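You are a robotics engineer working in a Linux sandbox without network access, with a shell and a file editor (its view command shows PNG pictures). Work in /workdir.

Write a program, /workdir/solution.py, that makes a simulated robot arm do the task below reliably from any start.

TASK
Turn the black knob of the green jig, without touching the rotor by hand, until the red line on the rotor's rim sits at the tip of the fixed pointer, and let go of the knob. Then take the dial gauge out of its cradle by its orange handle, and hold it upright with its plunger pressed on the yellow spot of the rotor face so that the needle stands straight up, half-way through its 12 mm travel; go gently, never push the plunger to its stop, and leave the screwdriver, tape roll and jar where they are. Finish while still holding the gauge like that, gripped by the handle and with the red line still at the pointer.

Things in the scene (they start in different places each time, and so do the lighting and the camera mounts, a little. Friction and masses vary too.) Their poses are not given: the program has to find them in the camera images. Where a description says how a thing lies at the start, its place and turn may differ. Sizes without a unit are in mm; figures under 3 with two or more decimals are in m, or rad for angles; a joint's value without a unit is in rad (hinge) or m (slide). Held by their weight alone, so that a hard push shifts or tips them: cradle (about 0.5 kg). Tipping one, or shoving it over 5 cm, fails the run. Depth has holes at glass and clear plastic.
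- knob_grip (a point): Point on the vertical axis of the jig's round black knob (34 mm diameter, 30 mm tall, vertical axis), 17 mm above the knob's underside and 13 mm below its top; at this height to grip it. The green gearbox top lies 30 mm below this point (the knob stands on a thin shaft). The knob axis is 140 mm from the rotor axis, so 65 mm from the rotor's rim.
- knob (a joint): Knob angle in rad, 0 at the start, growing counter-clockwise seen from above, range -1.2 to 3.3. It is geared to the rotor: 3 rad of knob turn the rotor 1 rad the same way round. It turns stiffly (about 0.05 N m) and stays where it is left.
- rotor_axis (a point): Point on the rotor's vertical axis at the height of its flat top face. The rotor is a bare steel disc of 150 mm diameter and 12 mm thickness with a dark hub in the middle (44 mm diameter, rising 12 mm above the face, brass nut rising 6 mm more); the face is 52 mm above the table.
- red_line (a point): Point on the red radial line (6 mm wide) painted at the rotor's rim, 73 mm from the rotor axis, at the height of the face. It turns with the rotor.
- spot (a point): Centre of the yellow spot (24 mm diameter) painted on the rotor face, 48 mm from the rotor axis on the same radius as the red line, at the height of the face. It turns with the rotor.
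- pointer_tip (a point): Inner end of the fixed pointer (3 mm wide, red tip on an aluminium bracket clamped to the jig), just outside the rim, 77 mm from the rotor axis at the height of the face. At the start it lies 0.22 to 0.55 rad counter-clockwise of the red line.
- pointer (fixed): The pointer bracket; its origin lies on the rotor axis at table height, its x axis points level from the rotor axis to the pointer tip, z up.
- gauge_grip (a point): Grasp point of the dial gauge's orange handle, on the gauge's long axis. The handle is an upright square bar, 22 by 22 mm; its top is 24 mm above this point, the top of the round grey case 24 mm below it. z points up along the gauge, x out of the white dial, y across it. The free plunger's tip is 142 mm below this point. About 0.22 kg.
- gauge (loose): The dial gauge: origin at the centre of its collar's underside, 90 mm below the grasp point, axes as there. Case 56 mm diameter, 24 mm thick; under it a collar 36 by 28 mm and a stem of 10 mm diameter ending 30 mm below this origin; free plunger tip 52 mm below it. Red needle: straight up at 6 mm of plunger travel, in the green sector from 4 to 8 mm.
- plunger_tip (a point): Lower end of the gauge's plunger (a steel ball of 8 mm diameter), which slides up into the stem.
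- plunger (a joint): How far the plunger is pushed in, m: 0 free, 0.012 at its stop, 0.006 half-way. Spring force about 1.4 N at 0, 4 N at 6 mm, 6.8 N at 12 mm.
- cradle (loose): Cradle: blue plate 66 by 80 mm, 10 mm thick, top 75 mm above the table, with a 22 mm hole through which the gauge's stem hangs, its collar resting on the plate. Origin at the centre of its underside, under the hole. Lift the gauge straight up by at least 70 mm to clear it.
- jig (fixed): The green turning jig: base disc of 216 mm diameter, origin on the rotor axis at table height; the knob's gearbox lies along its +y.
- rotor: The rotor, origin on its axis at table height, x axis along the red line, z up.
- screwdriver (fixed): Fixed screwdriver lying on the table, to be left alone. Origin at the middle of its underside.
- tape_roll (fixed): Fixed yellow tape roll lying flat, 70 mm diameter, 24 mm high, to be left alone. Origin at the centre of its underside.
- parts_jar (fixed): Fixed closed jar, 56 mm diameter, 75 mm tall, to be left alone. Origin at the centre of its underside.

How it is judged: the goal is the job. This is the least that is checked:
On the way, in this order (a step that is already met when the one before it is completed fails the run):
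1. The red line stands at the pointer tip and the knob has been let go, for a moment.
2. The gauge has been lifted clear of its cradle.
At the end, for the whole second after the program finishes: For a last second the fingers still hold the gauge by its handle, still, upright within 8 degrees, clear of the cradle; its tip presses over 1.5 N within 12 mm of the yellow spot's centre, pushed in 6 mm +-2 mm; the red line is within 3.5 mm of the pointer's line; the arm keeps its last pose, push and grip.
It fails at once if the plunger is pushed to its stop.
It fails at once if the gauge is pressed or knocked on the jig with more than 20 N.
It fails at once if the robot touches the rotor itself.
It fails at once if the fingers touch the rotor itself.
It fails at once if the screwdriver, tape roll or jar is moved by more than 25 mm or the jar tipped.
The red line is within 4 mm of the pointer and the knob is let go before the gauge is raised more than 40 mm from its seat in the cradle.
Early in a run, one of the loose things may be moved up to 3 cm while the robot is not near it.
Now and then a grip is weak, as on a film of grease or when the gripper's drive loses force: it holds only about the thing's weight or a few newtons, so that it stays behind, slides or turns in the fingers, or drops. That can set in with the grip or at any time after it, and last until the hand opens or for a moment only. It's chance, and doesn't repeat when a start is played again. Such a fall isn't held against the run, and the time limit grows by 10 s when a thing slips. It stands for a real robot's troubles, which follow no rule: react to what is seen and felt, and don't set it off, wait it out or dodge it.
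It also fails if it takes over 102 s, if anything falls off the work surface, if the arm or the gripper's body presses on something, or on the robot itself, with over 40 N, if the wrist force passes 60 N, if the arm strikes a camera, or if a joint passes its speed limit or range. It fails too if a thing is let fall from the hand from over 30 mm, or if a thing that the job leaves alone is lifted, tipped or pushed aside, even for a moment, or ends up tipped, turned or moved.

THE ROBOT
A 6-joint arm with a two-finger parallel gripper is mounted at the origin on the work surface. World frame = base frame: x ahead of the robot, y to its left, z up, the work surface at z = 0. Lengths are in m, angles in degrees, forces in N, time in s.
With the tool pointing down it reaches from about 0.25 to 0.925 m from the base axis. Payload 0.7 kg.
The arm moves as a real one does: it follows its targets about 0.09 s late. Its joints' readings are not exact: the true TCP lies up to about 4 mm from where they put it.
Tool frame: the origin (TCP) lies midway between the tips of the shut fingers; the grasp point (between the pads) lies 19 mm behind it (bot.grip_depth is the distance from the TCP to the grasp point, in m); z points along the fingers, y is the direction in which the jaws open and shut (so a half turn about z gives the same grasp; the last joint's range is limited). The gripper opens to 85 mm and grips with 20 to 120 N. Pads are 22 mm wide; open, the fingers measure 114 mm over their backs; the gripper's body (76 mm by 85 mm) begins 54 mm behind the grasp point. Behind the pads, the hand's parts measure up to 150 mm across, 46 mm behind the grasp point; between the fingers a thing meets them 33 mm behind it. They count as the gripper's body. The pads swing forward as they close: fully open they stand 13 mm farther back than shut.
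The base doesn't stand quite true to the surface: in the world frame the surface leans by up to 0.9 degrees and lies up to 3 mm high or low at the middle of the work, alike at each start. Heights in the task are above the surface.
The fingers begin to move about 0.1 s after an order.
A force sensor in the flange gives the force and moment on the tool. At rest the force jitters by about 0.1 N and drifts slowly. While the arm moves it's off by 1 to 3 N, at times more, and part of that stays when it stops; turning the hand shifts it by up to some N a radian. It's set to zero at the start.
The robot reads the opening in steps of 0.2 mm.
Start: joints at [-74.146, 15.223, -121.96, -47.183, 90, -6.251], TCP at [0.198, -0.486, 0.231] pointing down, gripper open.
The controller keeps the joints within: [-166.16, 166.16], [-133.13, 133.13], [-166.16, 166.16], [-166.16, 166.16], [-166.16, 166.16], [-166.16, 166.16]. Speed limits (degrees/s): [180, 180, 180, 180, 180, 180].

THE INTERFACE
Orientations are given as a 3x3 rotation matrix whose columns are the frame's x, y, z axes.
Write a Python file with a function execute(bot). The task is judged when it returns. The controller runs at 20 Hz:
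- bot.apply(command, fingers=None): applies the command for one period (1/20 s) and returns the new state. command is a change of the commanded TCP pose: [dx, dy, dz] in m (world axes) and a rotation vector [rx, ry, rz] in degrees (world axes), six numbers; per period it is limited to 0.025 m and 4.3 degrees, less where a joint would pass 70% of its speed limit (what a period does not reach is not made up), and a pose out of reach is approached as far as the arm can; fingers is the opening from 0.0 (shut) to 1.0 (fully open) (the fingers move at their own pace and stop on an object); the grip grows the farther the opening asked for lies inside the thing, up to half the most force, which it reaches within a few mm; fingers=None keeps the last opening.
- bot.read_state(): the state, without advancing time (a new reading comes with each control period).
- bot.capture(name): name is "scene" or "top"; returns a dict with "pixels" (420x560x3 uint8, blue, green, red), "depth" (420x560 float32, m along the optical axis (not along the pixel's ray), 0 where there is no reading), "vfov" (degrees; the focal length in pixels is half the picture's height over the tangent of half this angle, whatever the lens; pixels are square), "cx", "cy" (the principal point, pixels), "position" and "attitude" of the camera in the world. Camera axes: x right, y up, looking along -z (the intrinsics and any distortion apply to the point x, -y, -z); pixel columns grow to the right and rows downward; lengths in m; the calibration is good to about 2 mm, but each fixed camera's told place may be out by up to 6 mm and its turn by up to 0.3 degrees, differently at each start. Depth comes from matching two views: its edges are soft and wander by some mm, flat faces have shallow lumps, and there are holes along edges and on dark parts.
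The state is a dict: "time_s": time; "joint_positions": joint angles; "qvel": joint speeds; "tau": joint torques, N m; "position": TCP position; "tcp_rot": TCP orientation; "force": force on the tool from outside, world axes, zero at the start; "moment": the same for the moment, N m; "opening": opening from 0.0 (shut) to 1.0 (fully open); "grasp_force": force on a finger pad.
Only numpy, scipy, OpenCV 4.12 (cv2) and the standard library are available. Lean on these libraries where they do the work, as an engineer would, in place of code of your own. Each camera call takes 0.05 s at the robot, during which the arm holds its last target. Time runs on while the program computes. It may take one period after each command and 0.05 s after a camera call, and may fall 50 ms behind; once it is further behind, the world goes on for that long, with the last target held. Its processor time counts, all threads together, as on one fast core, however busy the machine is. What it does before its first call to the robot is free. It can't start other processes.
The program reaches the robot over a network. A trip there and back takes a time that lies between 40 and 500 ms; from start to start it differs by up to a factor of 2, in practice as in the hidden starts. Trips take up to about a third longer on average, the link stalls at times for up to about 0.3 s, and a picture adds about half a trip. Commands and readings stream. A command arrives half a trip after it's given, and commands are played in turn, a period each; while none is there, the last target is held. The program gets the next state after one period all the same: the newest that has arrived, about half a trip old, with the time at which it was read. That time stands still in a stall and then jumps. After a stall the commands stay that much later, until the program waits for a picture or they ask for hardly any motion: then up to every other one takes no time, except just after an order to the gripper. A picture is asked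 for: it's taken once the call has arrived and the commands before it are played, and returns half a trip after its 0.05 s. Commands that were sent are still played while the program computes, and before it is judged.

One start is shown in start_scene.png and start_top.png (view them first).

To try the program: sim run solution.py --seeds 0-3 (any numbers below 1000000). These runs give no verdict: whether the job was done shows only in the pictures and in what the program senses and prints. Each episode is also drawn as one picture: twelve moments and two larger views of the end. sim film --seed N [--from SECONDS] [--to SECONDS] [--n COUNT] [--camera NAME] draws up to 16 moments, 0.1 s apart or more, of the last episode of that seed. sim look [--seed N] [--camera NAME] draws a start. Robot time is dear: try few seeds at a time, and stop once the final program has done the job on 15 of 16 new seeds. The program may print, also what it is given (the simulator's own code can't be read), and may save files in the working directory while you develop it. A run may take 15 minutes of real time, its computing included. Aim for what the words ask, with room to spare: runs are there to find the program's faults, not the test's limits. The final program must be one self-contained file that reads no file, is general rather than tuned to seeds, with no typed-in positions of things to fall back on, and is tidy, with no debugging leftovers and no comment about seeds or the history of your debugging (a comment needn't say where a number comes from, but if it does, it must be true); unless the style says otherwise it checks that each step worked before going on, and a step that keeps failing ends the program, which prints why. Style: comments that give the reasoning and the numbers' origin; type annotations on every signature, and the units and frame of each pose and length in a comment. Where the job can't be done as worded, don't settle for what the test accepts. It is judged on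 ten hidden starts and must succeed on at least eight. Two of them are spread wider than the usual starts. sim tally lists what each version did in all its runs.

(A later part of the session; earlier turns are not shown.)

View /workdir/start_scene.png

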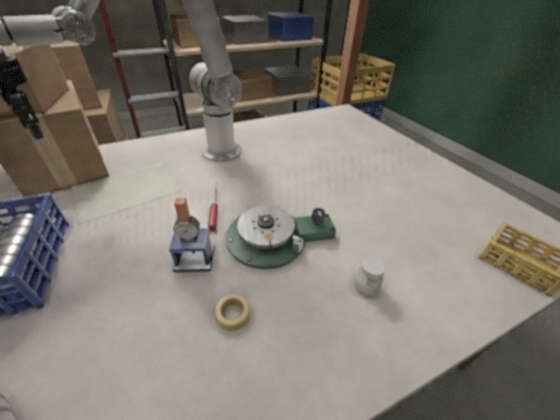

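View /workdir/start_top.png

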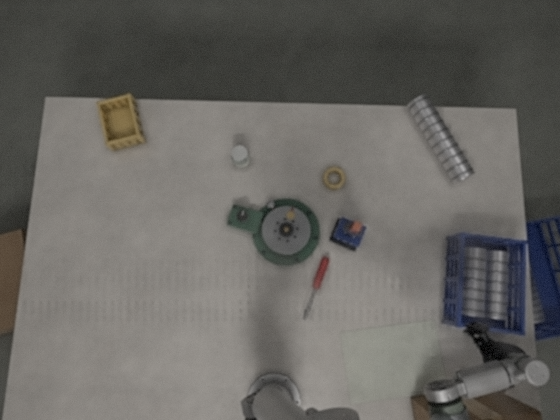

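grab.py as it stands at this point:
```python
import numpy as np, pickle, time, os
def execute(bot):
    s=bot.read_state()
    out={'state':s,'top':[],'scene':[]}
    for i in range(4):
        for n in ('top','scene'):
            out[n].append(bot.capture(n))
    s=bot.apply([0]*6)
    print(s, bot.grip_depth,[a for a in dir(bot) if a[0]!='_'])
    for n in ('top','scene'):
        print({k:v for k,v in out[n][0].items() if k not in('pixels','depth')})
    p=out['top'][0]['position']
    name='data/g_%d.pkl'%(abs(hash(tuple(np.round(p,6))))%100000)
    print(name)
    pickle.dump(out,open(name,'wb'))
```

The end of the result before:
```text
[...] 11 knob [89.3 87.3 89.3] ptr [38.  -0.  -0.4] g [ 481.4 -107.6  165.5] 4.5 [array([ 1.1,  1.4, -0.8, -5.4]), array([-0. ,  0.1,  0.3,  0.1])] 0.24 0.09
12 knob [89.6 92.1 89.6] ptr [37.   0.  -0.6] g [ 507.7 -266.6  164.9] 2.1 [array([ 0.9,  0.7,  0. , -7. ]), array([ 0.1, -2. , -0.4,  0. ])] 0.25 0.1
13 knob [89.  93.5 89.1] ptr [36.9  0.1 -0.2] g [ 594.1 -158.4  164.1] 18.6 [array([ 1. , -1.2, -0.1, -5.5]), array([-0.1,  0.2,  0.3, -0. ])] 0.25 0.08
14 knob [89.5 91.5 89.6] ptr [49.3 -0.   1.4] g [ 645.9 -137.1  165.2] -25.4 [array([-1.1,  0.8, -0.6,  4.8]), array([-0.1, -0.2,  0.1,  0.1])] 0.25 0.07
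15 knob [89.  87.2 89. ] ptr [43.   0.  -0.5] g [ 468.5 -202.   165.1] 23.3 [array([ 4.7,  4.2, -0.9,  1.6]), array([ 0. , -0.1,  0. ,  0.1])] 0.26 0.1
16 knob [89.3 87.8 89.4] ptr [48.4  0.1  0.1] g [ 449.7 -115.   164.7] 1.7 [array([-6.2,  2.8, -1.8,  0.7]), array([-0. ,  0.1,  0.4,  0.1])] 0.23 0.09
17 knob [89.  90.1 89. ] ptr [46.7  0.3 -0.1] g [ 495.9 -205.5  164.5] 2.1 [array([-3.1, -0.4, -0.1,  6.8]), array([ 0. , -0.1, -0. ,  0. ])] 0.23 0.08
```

```bash
cd /workdir; cat > b_arm.py <<'E'


# --------------------------------------------------------------------- arm

PERIOD = 0.05
TRAVEL_SPEED = 0.35  # m/s at the peak; the controller clips at 0.5
TURN_SPEED = np.radians(70)  # rad/s at the peak; the controller clips at 86 degrees/s
WRIST_RANGE = np.radians(155)  # the last joint stops at 166 degrees


def pointing_down(yaw: float) -> Array:
    """Tool orientation with the fingers down and the tool's x at `yaw` (rad)."""
    return np.column_stack([heading(yaw), heading(yaw - np.pi / 2), -UP])


class Arm:
    """Streams table-frame TCP targets to the robot and keeps its newest readings."""

    def __init__(self, bot: Any, table: Pose) -> None:
        self.bot = bot
        self.table = table  # world frame
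        self.state = bot.apply(np.zeros(6))
        self.target = self.tool  # the commanded pose, the sum of all commands so far
        self.gap_target = FULL_OPENING  # m

    @property
    def tool(self) -> Pose:
        """The measured tool pose."""
        return self.table.inverse() @ Pose(np.asarray(self.state["tcp_rot"]),
                                           np.asarray(self.state["position"]))

    @property
    def force(self) -> Array:
        """Force on the tool (N, table axes)."""
        return np.asarray(self.state["force"]) @ self.table.rot

    @property
    def gap(self) -> float:
        """Measured opening of the fingers (m)."""
        return self.state["opening"] * FULL_OPENING

    @property
    def time(self) -> float:
        return self.state["time_s"]

    def step(self, target: Pose) -> None:
        """Spend one period moving the commanded pose to `target`."""
        shift = self.table.rot @ (target.pos - self.target.pos)
        spin = self.table.rot @ turn_between(self.target.rot, target.rot)
        self.state = self.bot.apply(np.r_[shift, np.degrees(spin)], self.gap_target / FULL_OPENING)
        self.target = target

    def hold(self, duration: float) -> Array:
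        """Stand still for `duration` (s) of the readings' own clock; returns the mean force (N)."""
        end, forces = self.time + duration - PERIOD / 2, []
        while self.time < end:
            self.step(self.target)
            forces.append(self.force)
        return np.mean(forces, 0)

    def settle(self) -> None:
        """Wait until the readings, which come late, show the arm at rest at its target."""
        deadline = self.time + 1.5
        while self.time < deadline:
            self.step(self.target)
            if length(self.tool.pos - self.target.pos) < 0.001 and np.abs(self.state["qvel"]).max() < 0.8:
                return
        if length(self.tool.pos - self.target.pos) > 0.01:
            raise StepFailed("the arm does not reach its target")

    def move(self, goal: Pose, speed: float = TRAVEL_SPEED, force_limit: float = np.inf,
             spin: Array | None = None) -> bool:
        """Go straight to `goal`, starting and stopping smoothly; `speed` is the peak (m/s).

        `spin` (rotation vector, rad) overrides the shortest way round. If the force
        changes by more than `force_limit` (N), backs off to the start and returns False.
        """
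        start, rest_force = self.target, self.force
        if spin is None:
            spin = turn_between(start.rot, goal.rot)
        shift = goal.pos - start.pos
        cruise = int(np.ceil(max(length(shift) / speed, length(spin) / TURN_SPEED) / PERIOD)) + 1
        ramp = np.hanning(min(cruise, 8) + 3)[1:-1]
        rates = np.convolve(np.ones(cruise), ramp)
        for share in np.cumsum(rates) / rates.sum():
            self.step(Pose(turn(share * spin) @ start.rot, start.pos + share * shift))
            if length(self.force - rest_force) > force_limit:
                self.move(start)
                return False
        return True

    def open(self, gap: float) -> None:
        """Open the fingers to `gap` (m) and wait until they are there."""
        self.gap_target = gap
        deadline = self.time + 3.0
        while self.gap < gap - 0.004:
            if self.time > deadline:
                raise StepFailed("the fingers do not open")
            self.step(self.target)
E
cat > rec.py <<'E'

_execute=execute
def execute(bot):
    import pickle,traceback,time
    class W:
        grip_depth=bot.grip_depth
        log=[];caps=[]
        def apply(s,c,fingers=None):
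            st=bot.apply(c,fingers); s.log.append((np.array(c),fingers,st)); return st
        def read_state(s): return bot.read_state()
        def capture(s,n):
            c=bot.capture(n); s.caps.append((len(s.log),n,c)); return c
    w=W()
    try: _execute(w)
    except Exception: traceback.print_exc(file=__import__('sys').stdout)
    name='data/g_%d.pkl'%(abs(hash(tuple(np.round(w.caps[0][2]['position'],6))))%100000)
    print(name); pickle.dump((w.log,w.caps),open(name,'wb'))
E
cat > run.sh <<'E'
#!/bin/bash
# usage: run.sh taskfile seeds
cat a_vision.py b_arm.py $1 rec.py > dev.py
sim run dev.py --seeds $2 > o.txt; grep -v 'data/g_' o.txt
python3 - <<'P'
import re,os
for b in re.split(r'(?m)^seed ',open('o.txt').read())[1:]:
    m=re.search(r'data/g_\d+.pkl',b)
    if m: os.rename(m[0],'data/r%s.pkl'%re.match(r'\d+',b)[0])
P
E
chmod +x run.sh
cat > x1.py <<'E'
def execute(bot):
    np.set_printoptions(suppress=True,precision=1,linewidth=170)
    cams=Cameras(bot); T,S=cams.start_views.values(); rotor=cams.rotor
    knob=find_knob([T,S],rotor); ptr=find_pointer(T,rotor,knob); red=find_red_line(T,rotor)
    arm=Arm(bot,cams.table); print('t',arm.time,np.degrees(ptr-red))
    def p(tag): print(tag,round(arm.time,2),'tgt',(arm.target.pos-ref)*1000,'err',(arm.tool.pos-arm.target.pos)*1000,'F',arm.force,'M',arm.state['moment']*100,'gap',round(arm.gap_target*1000,1),round(arm.gap*1000,1),round(arm.state['grasp_force'],1))
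    ref=knob
    amount=3*wrap(ptr-red); yaw=bearing(knob)-amount/2
    arm.gap_target=.058
    arm.move(arm.target.shifted([0,0,.03]))
    arm.move(Pose(pointing_down(yaw),np.r_[knob[:2],.26]))
    arm.move(Pose(pointing_down(yaw),knob+.01*UP)); p('a')
    arm.move(Pose(pointing_down(yaw),knob-.023*UP),.05); p('b'); arm.settle(); p('c'); F0=arm.hold(.2)
    for k in range(70):
        f=(arm.force-F0)*[1,1,0]; n=length(f)
        v=f/max(n,1e-6)*min(max(n-1.5,0)*.0004,.008)
        if n<6: arm.gap_target=max(arm.gap_target-.0006,.027)
        arm.step(arm.target.shifted(v*PERIOD))
        if k%2==0 and k>10:p('close')
    N=int(amount/np.radians(2))
    for k in range(N):
        f=(arm.force-F0)*[1,1,0]; n=length(f)
        v=f/max(n,1e-6)*min(max(n-4,0)*.0003,.008)
        arm.step(Pose(turn(amount/N*UP)@arm.target.rot,arm.target.pos+v*PERIOD))
        if k%3==0:p('turn')
    arm.settle(); p('end')
    def chk():
        for n in('top','scene'):
            r=find_red_line(cams.look(n,2),rotor); print(n,r and np.degrees(ptr-r))
    chk(); off=(arm.tool.pos-knob)*[1,1,0]
    arm.open(.058); arm.hold(.3);p('open'); arm.move(Pose(arm.target.rot,np.r_[arm.target.pos[:2],.24])); chk()
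    g=find_seated_gauge([cams.look('top',1),cams.look('scene',3)]); ref=g.pos+off; yaw=bearing(g.rot[:,0]); R=pointing_down(yaw)
    arm.move(Pose(R,np.r_[ref[:2],.24])); arm.move(Pose(R,ref-.015*UP),.08); arm.settle(); p('at')
    for k in range(36):
        arm.gap_target=max(arm.gap_target-.002,.01); arm.step(arm.target)
        if k%3==0:p('close')
    cams.look('scene',3)
    arm.move(arm.target.shifted(.085*UP),.1); arm.settle(); p('up'); cams.look('scene',3);cams.look('top',1)
    spot=rotor+SPOT_ORBIT*heading(ptr); ref=spot+off+(TIP_DROP-.015)*UP
    R=pointing_down(bearing(S.pose.pos-spot))
    arm.move(Pose(R,np.r_[ref[:2],arm.target.pos[2]]),.25); arm.move(Pose(R,ref+.014*UP),.1); arm.settle(); F0=arm.hold(.3); p('hover')
    cams.look('scene',3)
    for k in range(14):
        arm.move(arm.target.shifted(-.002*UP),.01); arm.hold(.4); F=arm.hold(.3)-F0; print((arm.target.pos-ref)[2].round(4),F.round(2).tolist())
        if F[2]>.7: cams.look('scene',3)
        if F[2]>4.3: break
    p('done')
E
./run.sh x1.py 2
```

```text
seed 2: stopped at 48.47 s: the program stopped with an error, or used up its computing time (48.47 s, 0.38 s of it while the program computed)
  peaks (forces smoothed over 0.04 s; joint_speed as a share of its limit): {'wrist_N': 39.18, 'joint_speed': 0.27}
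  printed:
    t 2.3 38.05109180467043
    a 6.35 tgt [ 0.  0. 10.] err [ 1.3 -0.6 11. ] F [-0.2  2.5 -0.8] M [-0.8  2.  -0.5] gap 58.0 58.0 0.0
    b 7.5 tgt [  0.   0. -23.] err [-0.1 -0.3  1.5] F [-0.   0.7 -0. ] M [-0.9  0.3 -1.3] gap 58.0 58.0 0.0
    c 7.65 tgt [  0.   0. -23.] err [-0.  -0.3  0.3] F [-0.3  0.2  0.3] M [-1.2  1.6 -0.8] gap 58.0 58.0 0.0
    close 8.5 tgt [  0.   0. -23.] err [ 0.  -0.3  0.4] F [0.3 0.4 0. ] M [-1.   0.5 -0.2] gap 50.2 52.6 0.0
    close 8.6 tgt [  0.   0. -23.] err [ 0.  -0.3  0.4] F [0.1 0.2 0.2] M [ 0.2  1.7 -0.7] gap 49.0 51.4 0.0
    close 8.7 tgt [  0.   0. -23.] err [ 0.  -0.3  0.4] F [0.1 0.2 0.2] M [-0.3  0.9 -0.4] gap 47.8 50.3 0.0
    close 8.8 tgt [  0.   0. -23.] err [ 0.  -0.3  0.4] F [ 0.1  0.3 -0. ] M [-0.5  0.6  0. ] gap 46.6 49.1 0.0
    close 8.9 tgt [  0.   0. -23.] err [ 0.  -0.3  0.4] F [ 0.4  0.5 -0.2] M [-0.7  1.6 -0.5] gap 45.4 47.9 0.0
    close 9.0 tgt [  0.   0. -23.] err [ 0.  -0.3  0.4] F [ 0.4  0.4 -0.1] M [-1.2  0.8 -0.8] gap 44.2 46.5 0.0
    close 9.09 tgt [  0.   0. -23.] err [ 0.  -0.3  0.4] F [0.2 0.  0. ] M [-0.5  1.3  0.3] gap 43.0 45.3 0.0
    close 9.2 tgt [  0.   0. -23.] err [ 0.  -0.3  0.4] F [ 0.1  0.4 -0.1] M [-0.   1.  -0.7] gap 41.8 44.2 0.0
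    close 9.3 tgt [  0.   0. -23.] err [ 0.  -0.3  0.4] F [ 0.2  0.2 -0.3] M [-0.3  2.2 -0.6] gap 40.6 43.0 0.0
    close 9.4 tgt [  0.   0. -23.] err [ 0.  -0.3  0.4] F [0.2 0.4 0. ] M [-0.2  0.8 -0.9] gap 39.4 41.8 0.0
    close 9.5 tgt [  0.   0. -23.] err [ 0.  -0.3  0.4] F [ 0.4  0.5 -0.1] M [ 0.   0.8 -0.9] gap 38.2 40.6 0.0
    close 9.6 tgt [ -0.  -0. -23.] err [-0.1 -0.6  0.3] F [-1.4 -1.8  1.9] M [-38.9  30.4  -0.2] gap 37.0 39.5 1.2
    close 9.7 tgt [ -0.   -0.1 -23. ] err [-0.3 -1.   0.1] F [-4.2 -4.8  6.8] M [-107.5   93.6    0.8] gap 35.8 38.3 3.5
    close 9.79 tgt [ -0.2  -0.3 -23. ] err [-0.3 -1.2 -0. ] F [-8.3 -8.2 11.8] M [-177.2  168.3   -0.8] gap 35.8 37.1 6.0
    close 9.89 tgt [ -0.5  -0.6 -23. ] err [-0.3 -1.3 -0.2] F [-10.2 -11.3  14.6] M [-239.3  209.1    2.7] gap 35.8 35.9 7.9
    close 10.0 tgt [ -0.8  -1.  -23. ] err [-0.  -0.9 -0.3] F [ -6.9 -10.9  12.7] M [-223.5  147.2    5.5] gap 35.8 35.9 6.7
    close 10.09 tgt [ -1.1  -1.4 -23. ] err [ 0.2 -0.6 -0.3] F [ -5.  -10.6  11.5] M [-215.8  116.7    7.4] gap 35.8 35.9 6.1
    close 10.2 tgt [ -1.2  -1.8 -23. ] err [ 0.2 -0.2 -0.2] F [-3.5 -9.7 10.3] M [-195.1   83.8    7.3] gap 35.8 35.9 5.2
    close 10.3 tgt [ -1.3  -2.1 -23. ] err [-0.2  0.2 -0.5] F [ 0.9 -3.4  0.8] M [-67.7  -0.7   4.9] gap 35.8 35.9 1.4
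    close 10.4 tgt [ -1.3  -2.1 -23. ] err [-0.6  0.6 -0.7] F [ 0.3 -2.6  0.5] M [-59.7  -3.8   4.2] gap 34.6 35.9 1.2
    close 10.5 tgt [ -1.2  -2.2 -23. ] err [-0.8  0.8 -0.8] F [ 0.4 -3.   0.6] M [-63.   -3.8   3.2] gap 33.4 35.9 1.3
    close 10.6 tgt [ -1.3  -2.4 -23. ] err [-1.   0.6 -0.8] F [ -5.  -10.4  12. ] M [-211.   109.9    5.5] gap 32.8 34.8 5.9
    close 10.7 tgt [ -1.4  -2.7 -23. ] err [-1.1  0.6 -1. ] F [ -6.5 -10.4  14. ] M [-232.1  161.4    4.4] gap 32.8 33.6 7.5
    close 10.8 tgt [ -1.7  -3.1 -23. ] err [-0.9  0.9 -0.9] F [-6.7 -9.5 14.5] M [-205.1  155.8    2.1] gap 32.8 33.1 19.5
    close 10.9 tgt [ -1.9  -3.5 -23. ] err [-0.7  1.2 -0.8] F [-5.2 -7.8 12.6] M [-170.6  129.4    0.4] gap 32.8 33.1 19.4
    close 11.0 tgt [ -2.1  -3.7 -23. ] err [-0.5  1.4 -0.8] F [-3.2 -6.1 10.3] M [-135.5   91.9   -1.5] gap 32.8 33.1 19.4
    close 11.1 tgt [ -2.1  -3.9 -23. ] err [-0.5  1.6 -0.8] F [-1.7 -5.   8.8] M [-116.2   62.4   -2.5] gap 32.8 33.1 19.3
    close 11.2 tgt [ -2.2  -4.1 -23. ] err [-0.4  1.8 -0.8] F [-0.6 -3.9  8.2] M [-100.1   42.7   -4.6] gap 31.6 33.1 19.3
    close 11.3 tgt [ -2.2  -4.2 -23. ] err [-0.4  1.9 -0.8] F [-0.2 -3.5  7.5] M [-89.9  32.9  -4. ] gap 30.4 33.1 19.3
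    turn 11.4 tgt [ -2.2  -4.2 -23. ] err [-0.4  1.9 -0.6] F [-0.4 -3.4  7.4] M [-83.4  35.2  -4.4] gap 29.8 32.4 44.6
    turn 11.55 tgt [ -2.2  -4.2 -23. ] err [-0.4  2.  -0.6] F [-0.1 -2.4  7.4] M [-73.7  20.4  -6. ] gap 29.8 32.2 59.1
    turn 11.7 tgt [ -2.2  -4.2 -23. ] err [-0.3  2.2 -0.5] F [ 5.9  1.  -0.7] M [-12.1 -93.3  -7.7] gap 29.8 32.2 59.5
    turn 11.84 tgt [ -2.   -4.2 -23. ] err [-0.4  2.5 -0.4] F [12.   4.  -8.1] M [  50.5 -203.    -8.5] gap 29.8 32.2 60.1
    turn 12.0 tgt [ -1.6  -4.  -23. ] err [-0.8  2.7 -0.3] F [ 17.7   7.7 -14. ] M [ 121.5 -313.8   -9.4] gap 29.8 31.9 60.7
    turn 12.15 tgt [ -0.9  -3.7 -23. ] err [-1.5  2.6 -0.3] F [ 22.9  13.4 -19.5] M [ 187.8 -414.4  -12.2] gap 29.8 31.9 61.1
    turn 12.3 tgt [  0.   -3.2 -23. ] err [-2.3  2.5 -0.2] F [ 21.5  14.4 -23.5] M [ 221.  -392.2  -11.4] gap 29.8 31.9 61.5
    turn 12.45 tgt [  0.8  -2.6 -23. ] err [-2.9  2.3 -0.3] F [ 15.1  15.4 -19.8] M [ 229.5 -284.1  -10.9] gap 29.8 31.9 61.8
    turn 12.6 tgt [  1.3  -2.1 -23. ] err [-3.4  2.2 -0.3] F [  8.3  15.2 -16.6] M [ 243.1 -180.4  -10.4] gap 29.8 31.9 62.3
    turn 12.75 tgt [  1.5  -1.6 -23. ] err [-3.6  2.1 -0.3] F [  5.3  17.9 -12.5] M [ 264.4 -102.7  -10.8] gap 29.8 31.9 62.8
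    turn 12.9 tgt [  1.7  -1.  -23. ] err [-3.8  1.8 -0.4] F [  0.7  19.2 -10.8] M [289.1 -44.3  -9.2] gap 29.8 31.9 63.0
    turn 13.05 tgt [  1.7  -0.4 -23. ] err [-3.9  1.6 -0.4] F [-0.1 17.1 -8.2] M [245.8 -13.1  -8.3] gap 29.8 31.9 63.1
    turn 13.19 tgt [  1.7   0.2 -23. ] err [-4.   1.4 -0.4] F [-2.7 14.3 -7.2] M [224.5  22.   -9.6] gap 29.8 31.9 63.2
    turn 13.35 tgt [  1.5   0.7 -23. ] err [-4.1  1.3 -0.4] F [-5.3 13.8 -4.8] M [201.8  66.9  -8.1] gap 29.8 31.9 63.5
    turn 13.5 tgt [  1.3   1.1 -23. ] err [-4.1  1.2 -0.5] F [-8.  12.5  0.1] M [177.3 115.5  -8. ] gap 29.8 31.9 63.9
    turn 13.65 tgt [  1.    1.5 -23. ] err [-4.   1.2 -0.5] F [-11.4  10.8   4.7] M [149.9 189.6  -6.2] gap 29.8 31.9 64.5
    turn 13.8 tgt [  0.6   1.8 -23. ] err [-3.8  1.1 -0.6] F [-17.4   8.    9.5] M [111.2 284.8  -8.4] gap 29.8 31.9 65.1
    turn 13.95 tgt [ -0.1   2.  -23. ] err [-3.4  1.2 -0.6] F [-23.9   6.4  16. ] M [ 62.9 403.8  -7.8] gap 29.8 31.9 65.8
    turn 14.1 tgt [ -1.1   2.2 -23. ] err [-2.7  1.2 -0.7] F [-29.6   2.3  22.9] M [  5.6 541.   -8.5] gap 29.8 31.9 66.6
    end 15.7 tgt [ -1.9   2.3 -23. ] err [-2.7  1.4 -0.7] F [-24.5   3.9  23.7] M [ 26.1 427.   -7.3] gap 29.8 31.9 66.7
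    top None
    scene 0.4398078324727733
    open 17.25 tgt [ -1.9   2.3 -23. ] err [-0.9  0.2  0. ] F [-2.5  1.9 -0.6] M [-2.  -1.   0.9] gap 58.0 58.0 0.0
    top None
    scene -0.9635139839503224
    at 23.6 tgt [  0.   0. -15.] err [-0.  -0.3  0.3] F [-0.3  1.   0.7] M [-1.7  1.8 -0.7] gap 58.0 58.0 0.0
    close 23.65 tgt [  0.   0. -15.] err [ 0.1 -0.3  0.3] F [0.2 1.5 0.6] M [-1.2  0.6 -0.9] gap 56.0 58.0 0.0
    close 23.8 tgt [  0.   0. -15.] err [ 0.1 -0.3  0.3] F [0.1 1.2 0.7] M [-2.1  1.8 -1.1] gap 50.0 58.0 0.0
    close 23.95 tgt [  0.   0. -15.] err [ 0.1 -0.3  0.3] F [-0.1  1.4  0.9] M [-3.3 -0.1 -0.6] gap 44.0 52.1 0.0
    close 24.1 tgt [  0.   0. -15.] err [ 0.1 -0.3  0.3] F [0.  1.2 0.6] M [-3.2  0.8 -2.1] gap 38.0 46.0 0.0
    close 24.24 tgt [  0.   0. -15.] err [ 0.1 -0.3  0.3] F [0.2 1.7 0.7] M [-3.4  2.2  0.4] gap 32.0 40.2 0.0
    close 24.39 tgt [  0.   0. -15.] err [ 0.1 -0.3  0.3] F [0.3 1.2 0.5] M [-2.7  1.9  0.1] gap 26.0 34.1 0.0
    close 24.55 tgt [  0.   0. -15.] err [ 0.1 -0.3  0.3] F [0.4 1.3 0.7] M [-2.7  1.5 -0.5] gap 20.0 28.2 0.0
    close 24.69 tgt [  0.   0. -15.] err [ 0.1 -0.3  0.4] F [0.4 0.7 2.1] M [-8.1  6.5 -0.3] gap 14.0 22.3 8.8
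    close 24.85 tgt [  0.   0. -15.] err [ 0.3 -0.3  0.5] F [-1.1  0.9  4.3] M [-4.8 24.7 -2.2] gap 10.0 21.4 58.0
    close 25.0 tgt [  0.   0. -15.] err [ 0.3 -0.3  0.5] F [-1.   1.3  4.5] M [-6.3 25.3 -2.1] gap 10.0 21.4 58.0
    close 25.15 tgt [  0.   0. -15.] err [ 0.3 -0.3  0.5] F [-1.   1.2  4.2] M [-7.6 24.9 -1.3] gap 10.0 21.4 58.0
    close 25.29 tgt [  0.   0. -15.] err [ 0.3 -0.3  0.5] F [-0.9  1.   4.1] M [-5.7 25.4 -2.1] gap 10.0 21.4 58.0
    up 27.48 tgt [ 0.  0. 70.] err [0.3 0.3 0.7] F [ 0.2  0.4 -2.5] M [-0.2 -0.1 -0.8] gap 10.0 21.4 58.2
    hover 31.23 tgt [ 0.  0. 14.] err [ 0.2 -0.3  0.4] F [ 0.4 -0.1 -1.9] M [-1.2  1.8  0.6] gap 10.0 21.4 58.3
    0.012 [-0.73, 0.39, 0.32]
    0.01 [-0.0, 0.16, 0.33]
    0.008 [-0.08, 0.2, -0.18]
    0.006 [-0.68, 0.45, 0.13]
    0.004 [0.24, 0.0, 0.62]
    0.002 [0.07, 0.93, -0.04]
    0.0 [0.46, 0.1, 0.08]
    -0.002 [0.13, 0.69, 1.63]
    -0.004 [0.05, 0.51, 3.27]
    -0.006 [0.24, 0.75, 3.72]
    -0.008 [0.22, 0.85, 4.66]
    done 47.87 tgt [ 0.  0. -8.] err [ 0.1 -0.3  0.5] F [0.4 1.  2.9] M [ 25.8 -11.9   0.4] gap 10.0 21.4 58.8
      File "/workdir/dev.py", line 534, in execute
        print(name); pickle.dump((w.log,w.caps),open(name,'wb'))
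                     ~~~~~~~~~~~^^^^^^^^^^^^^^^^^^^^^^^^^^^^^^^^
    OSError: [Errno 27] File too large
seed 2 drawn, picture: /workdir/pics/film_19_2.png
1 run
```

View /workdir/pics/film_19_2.png

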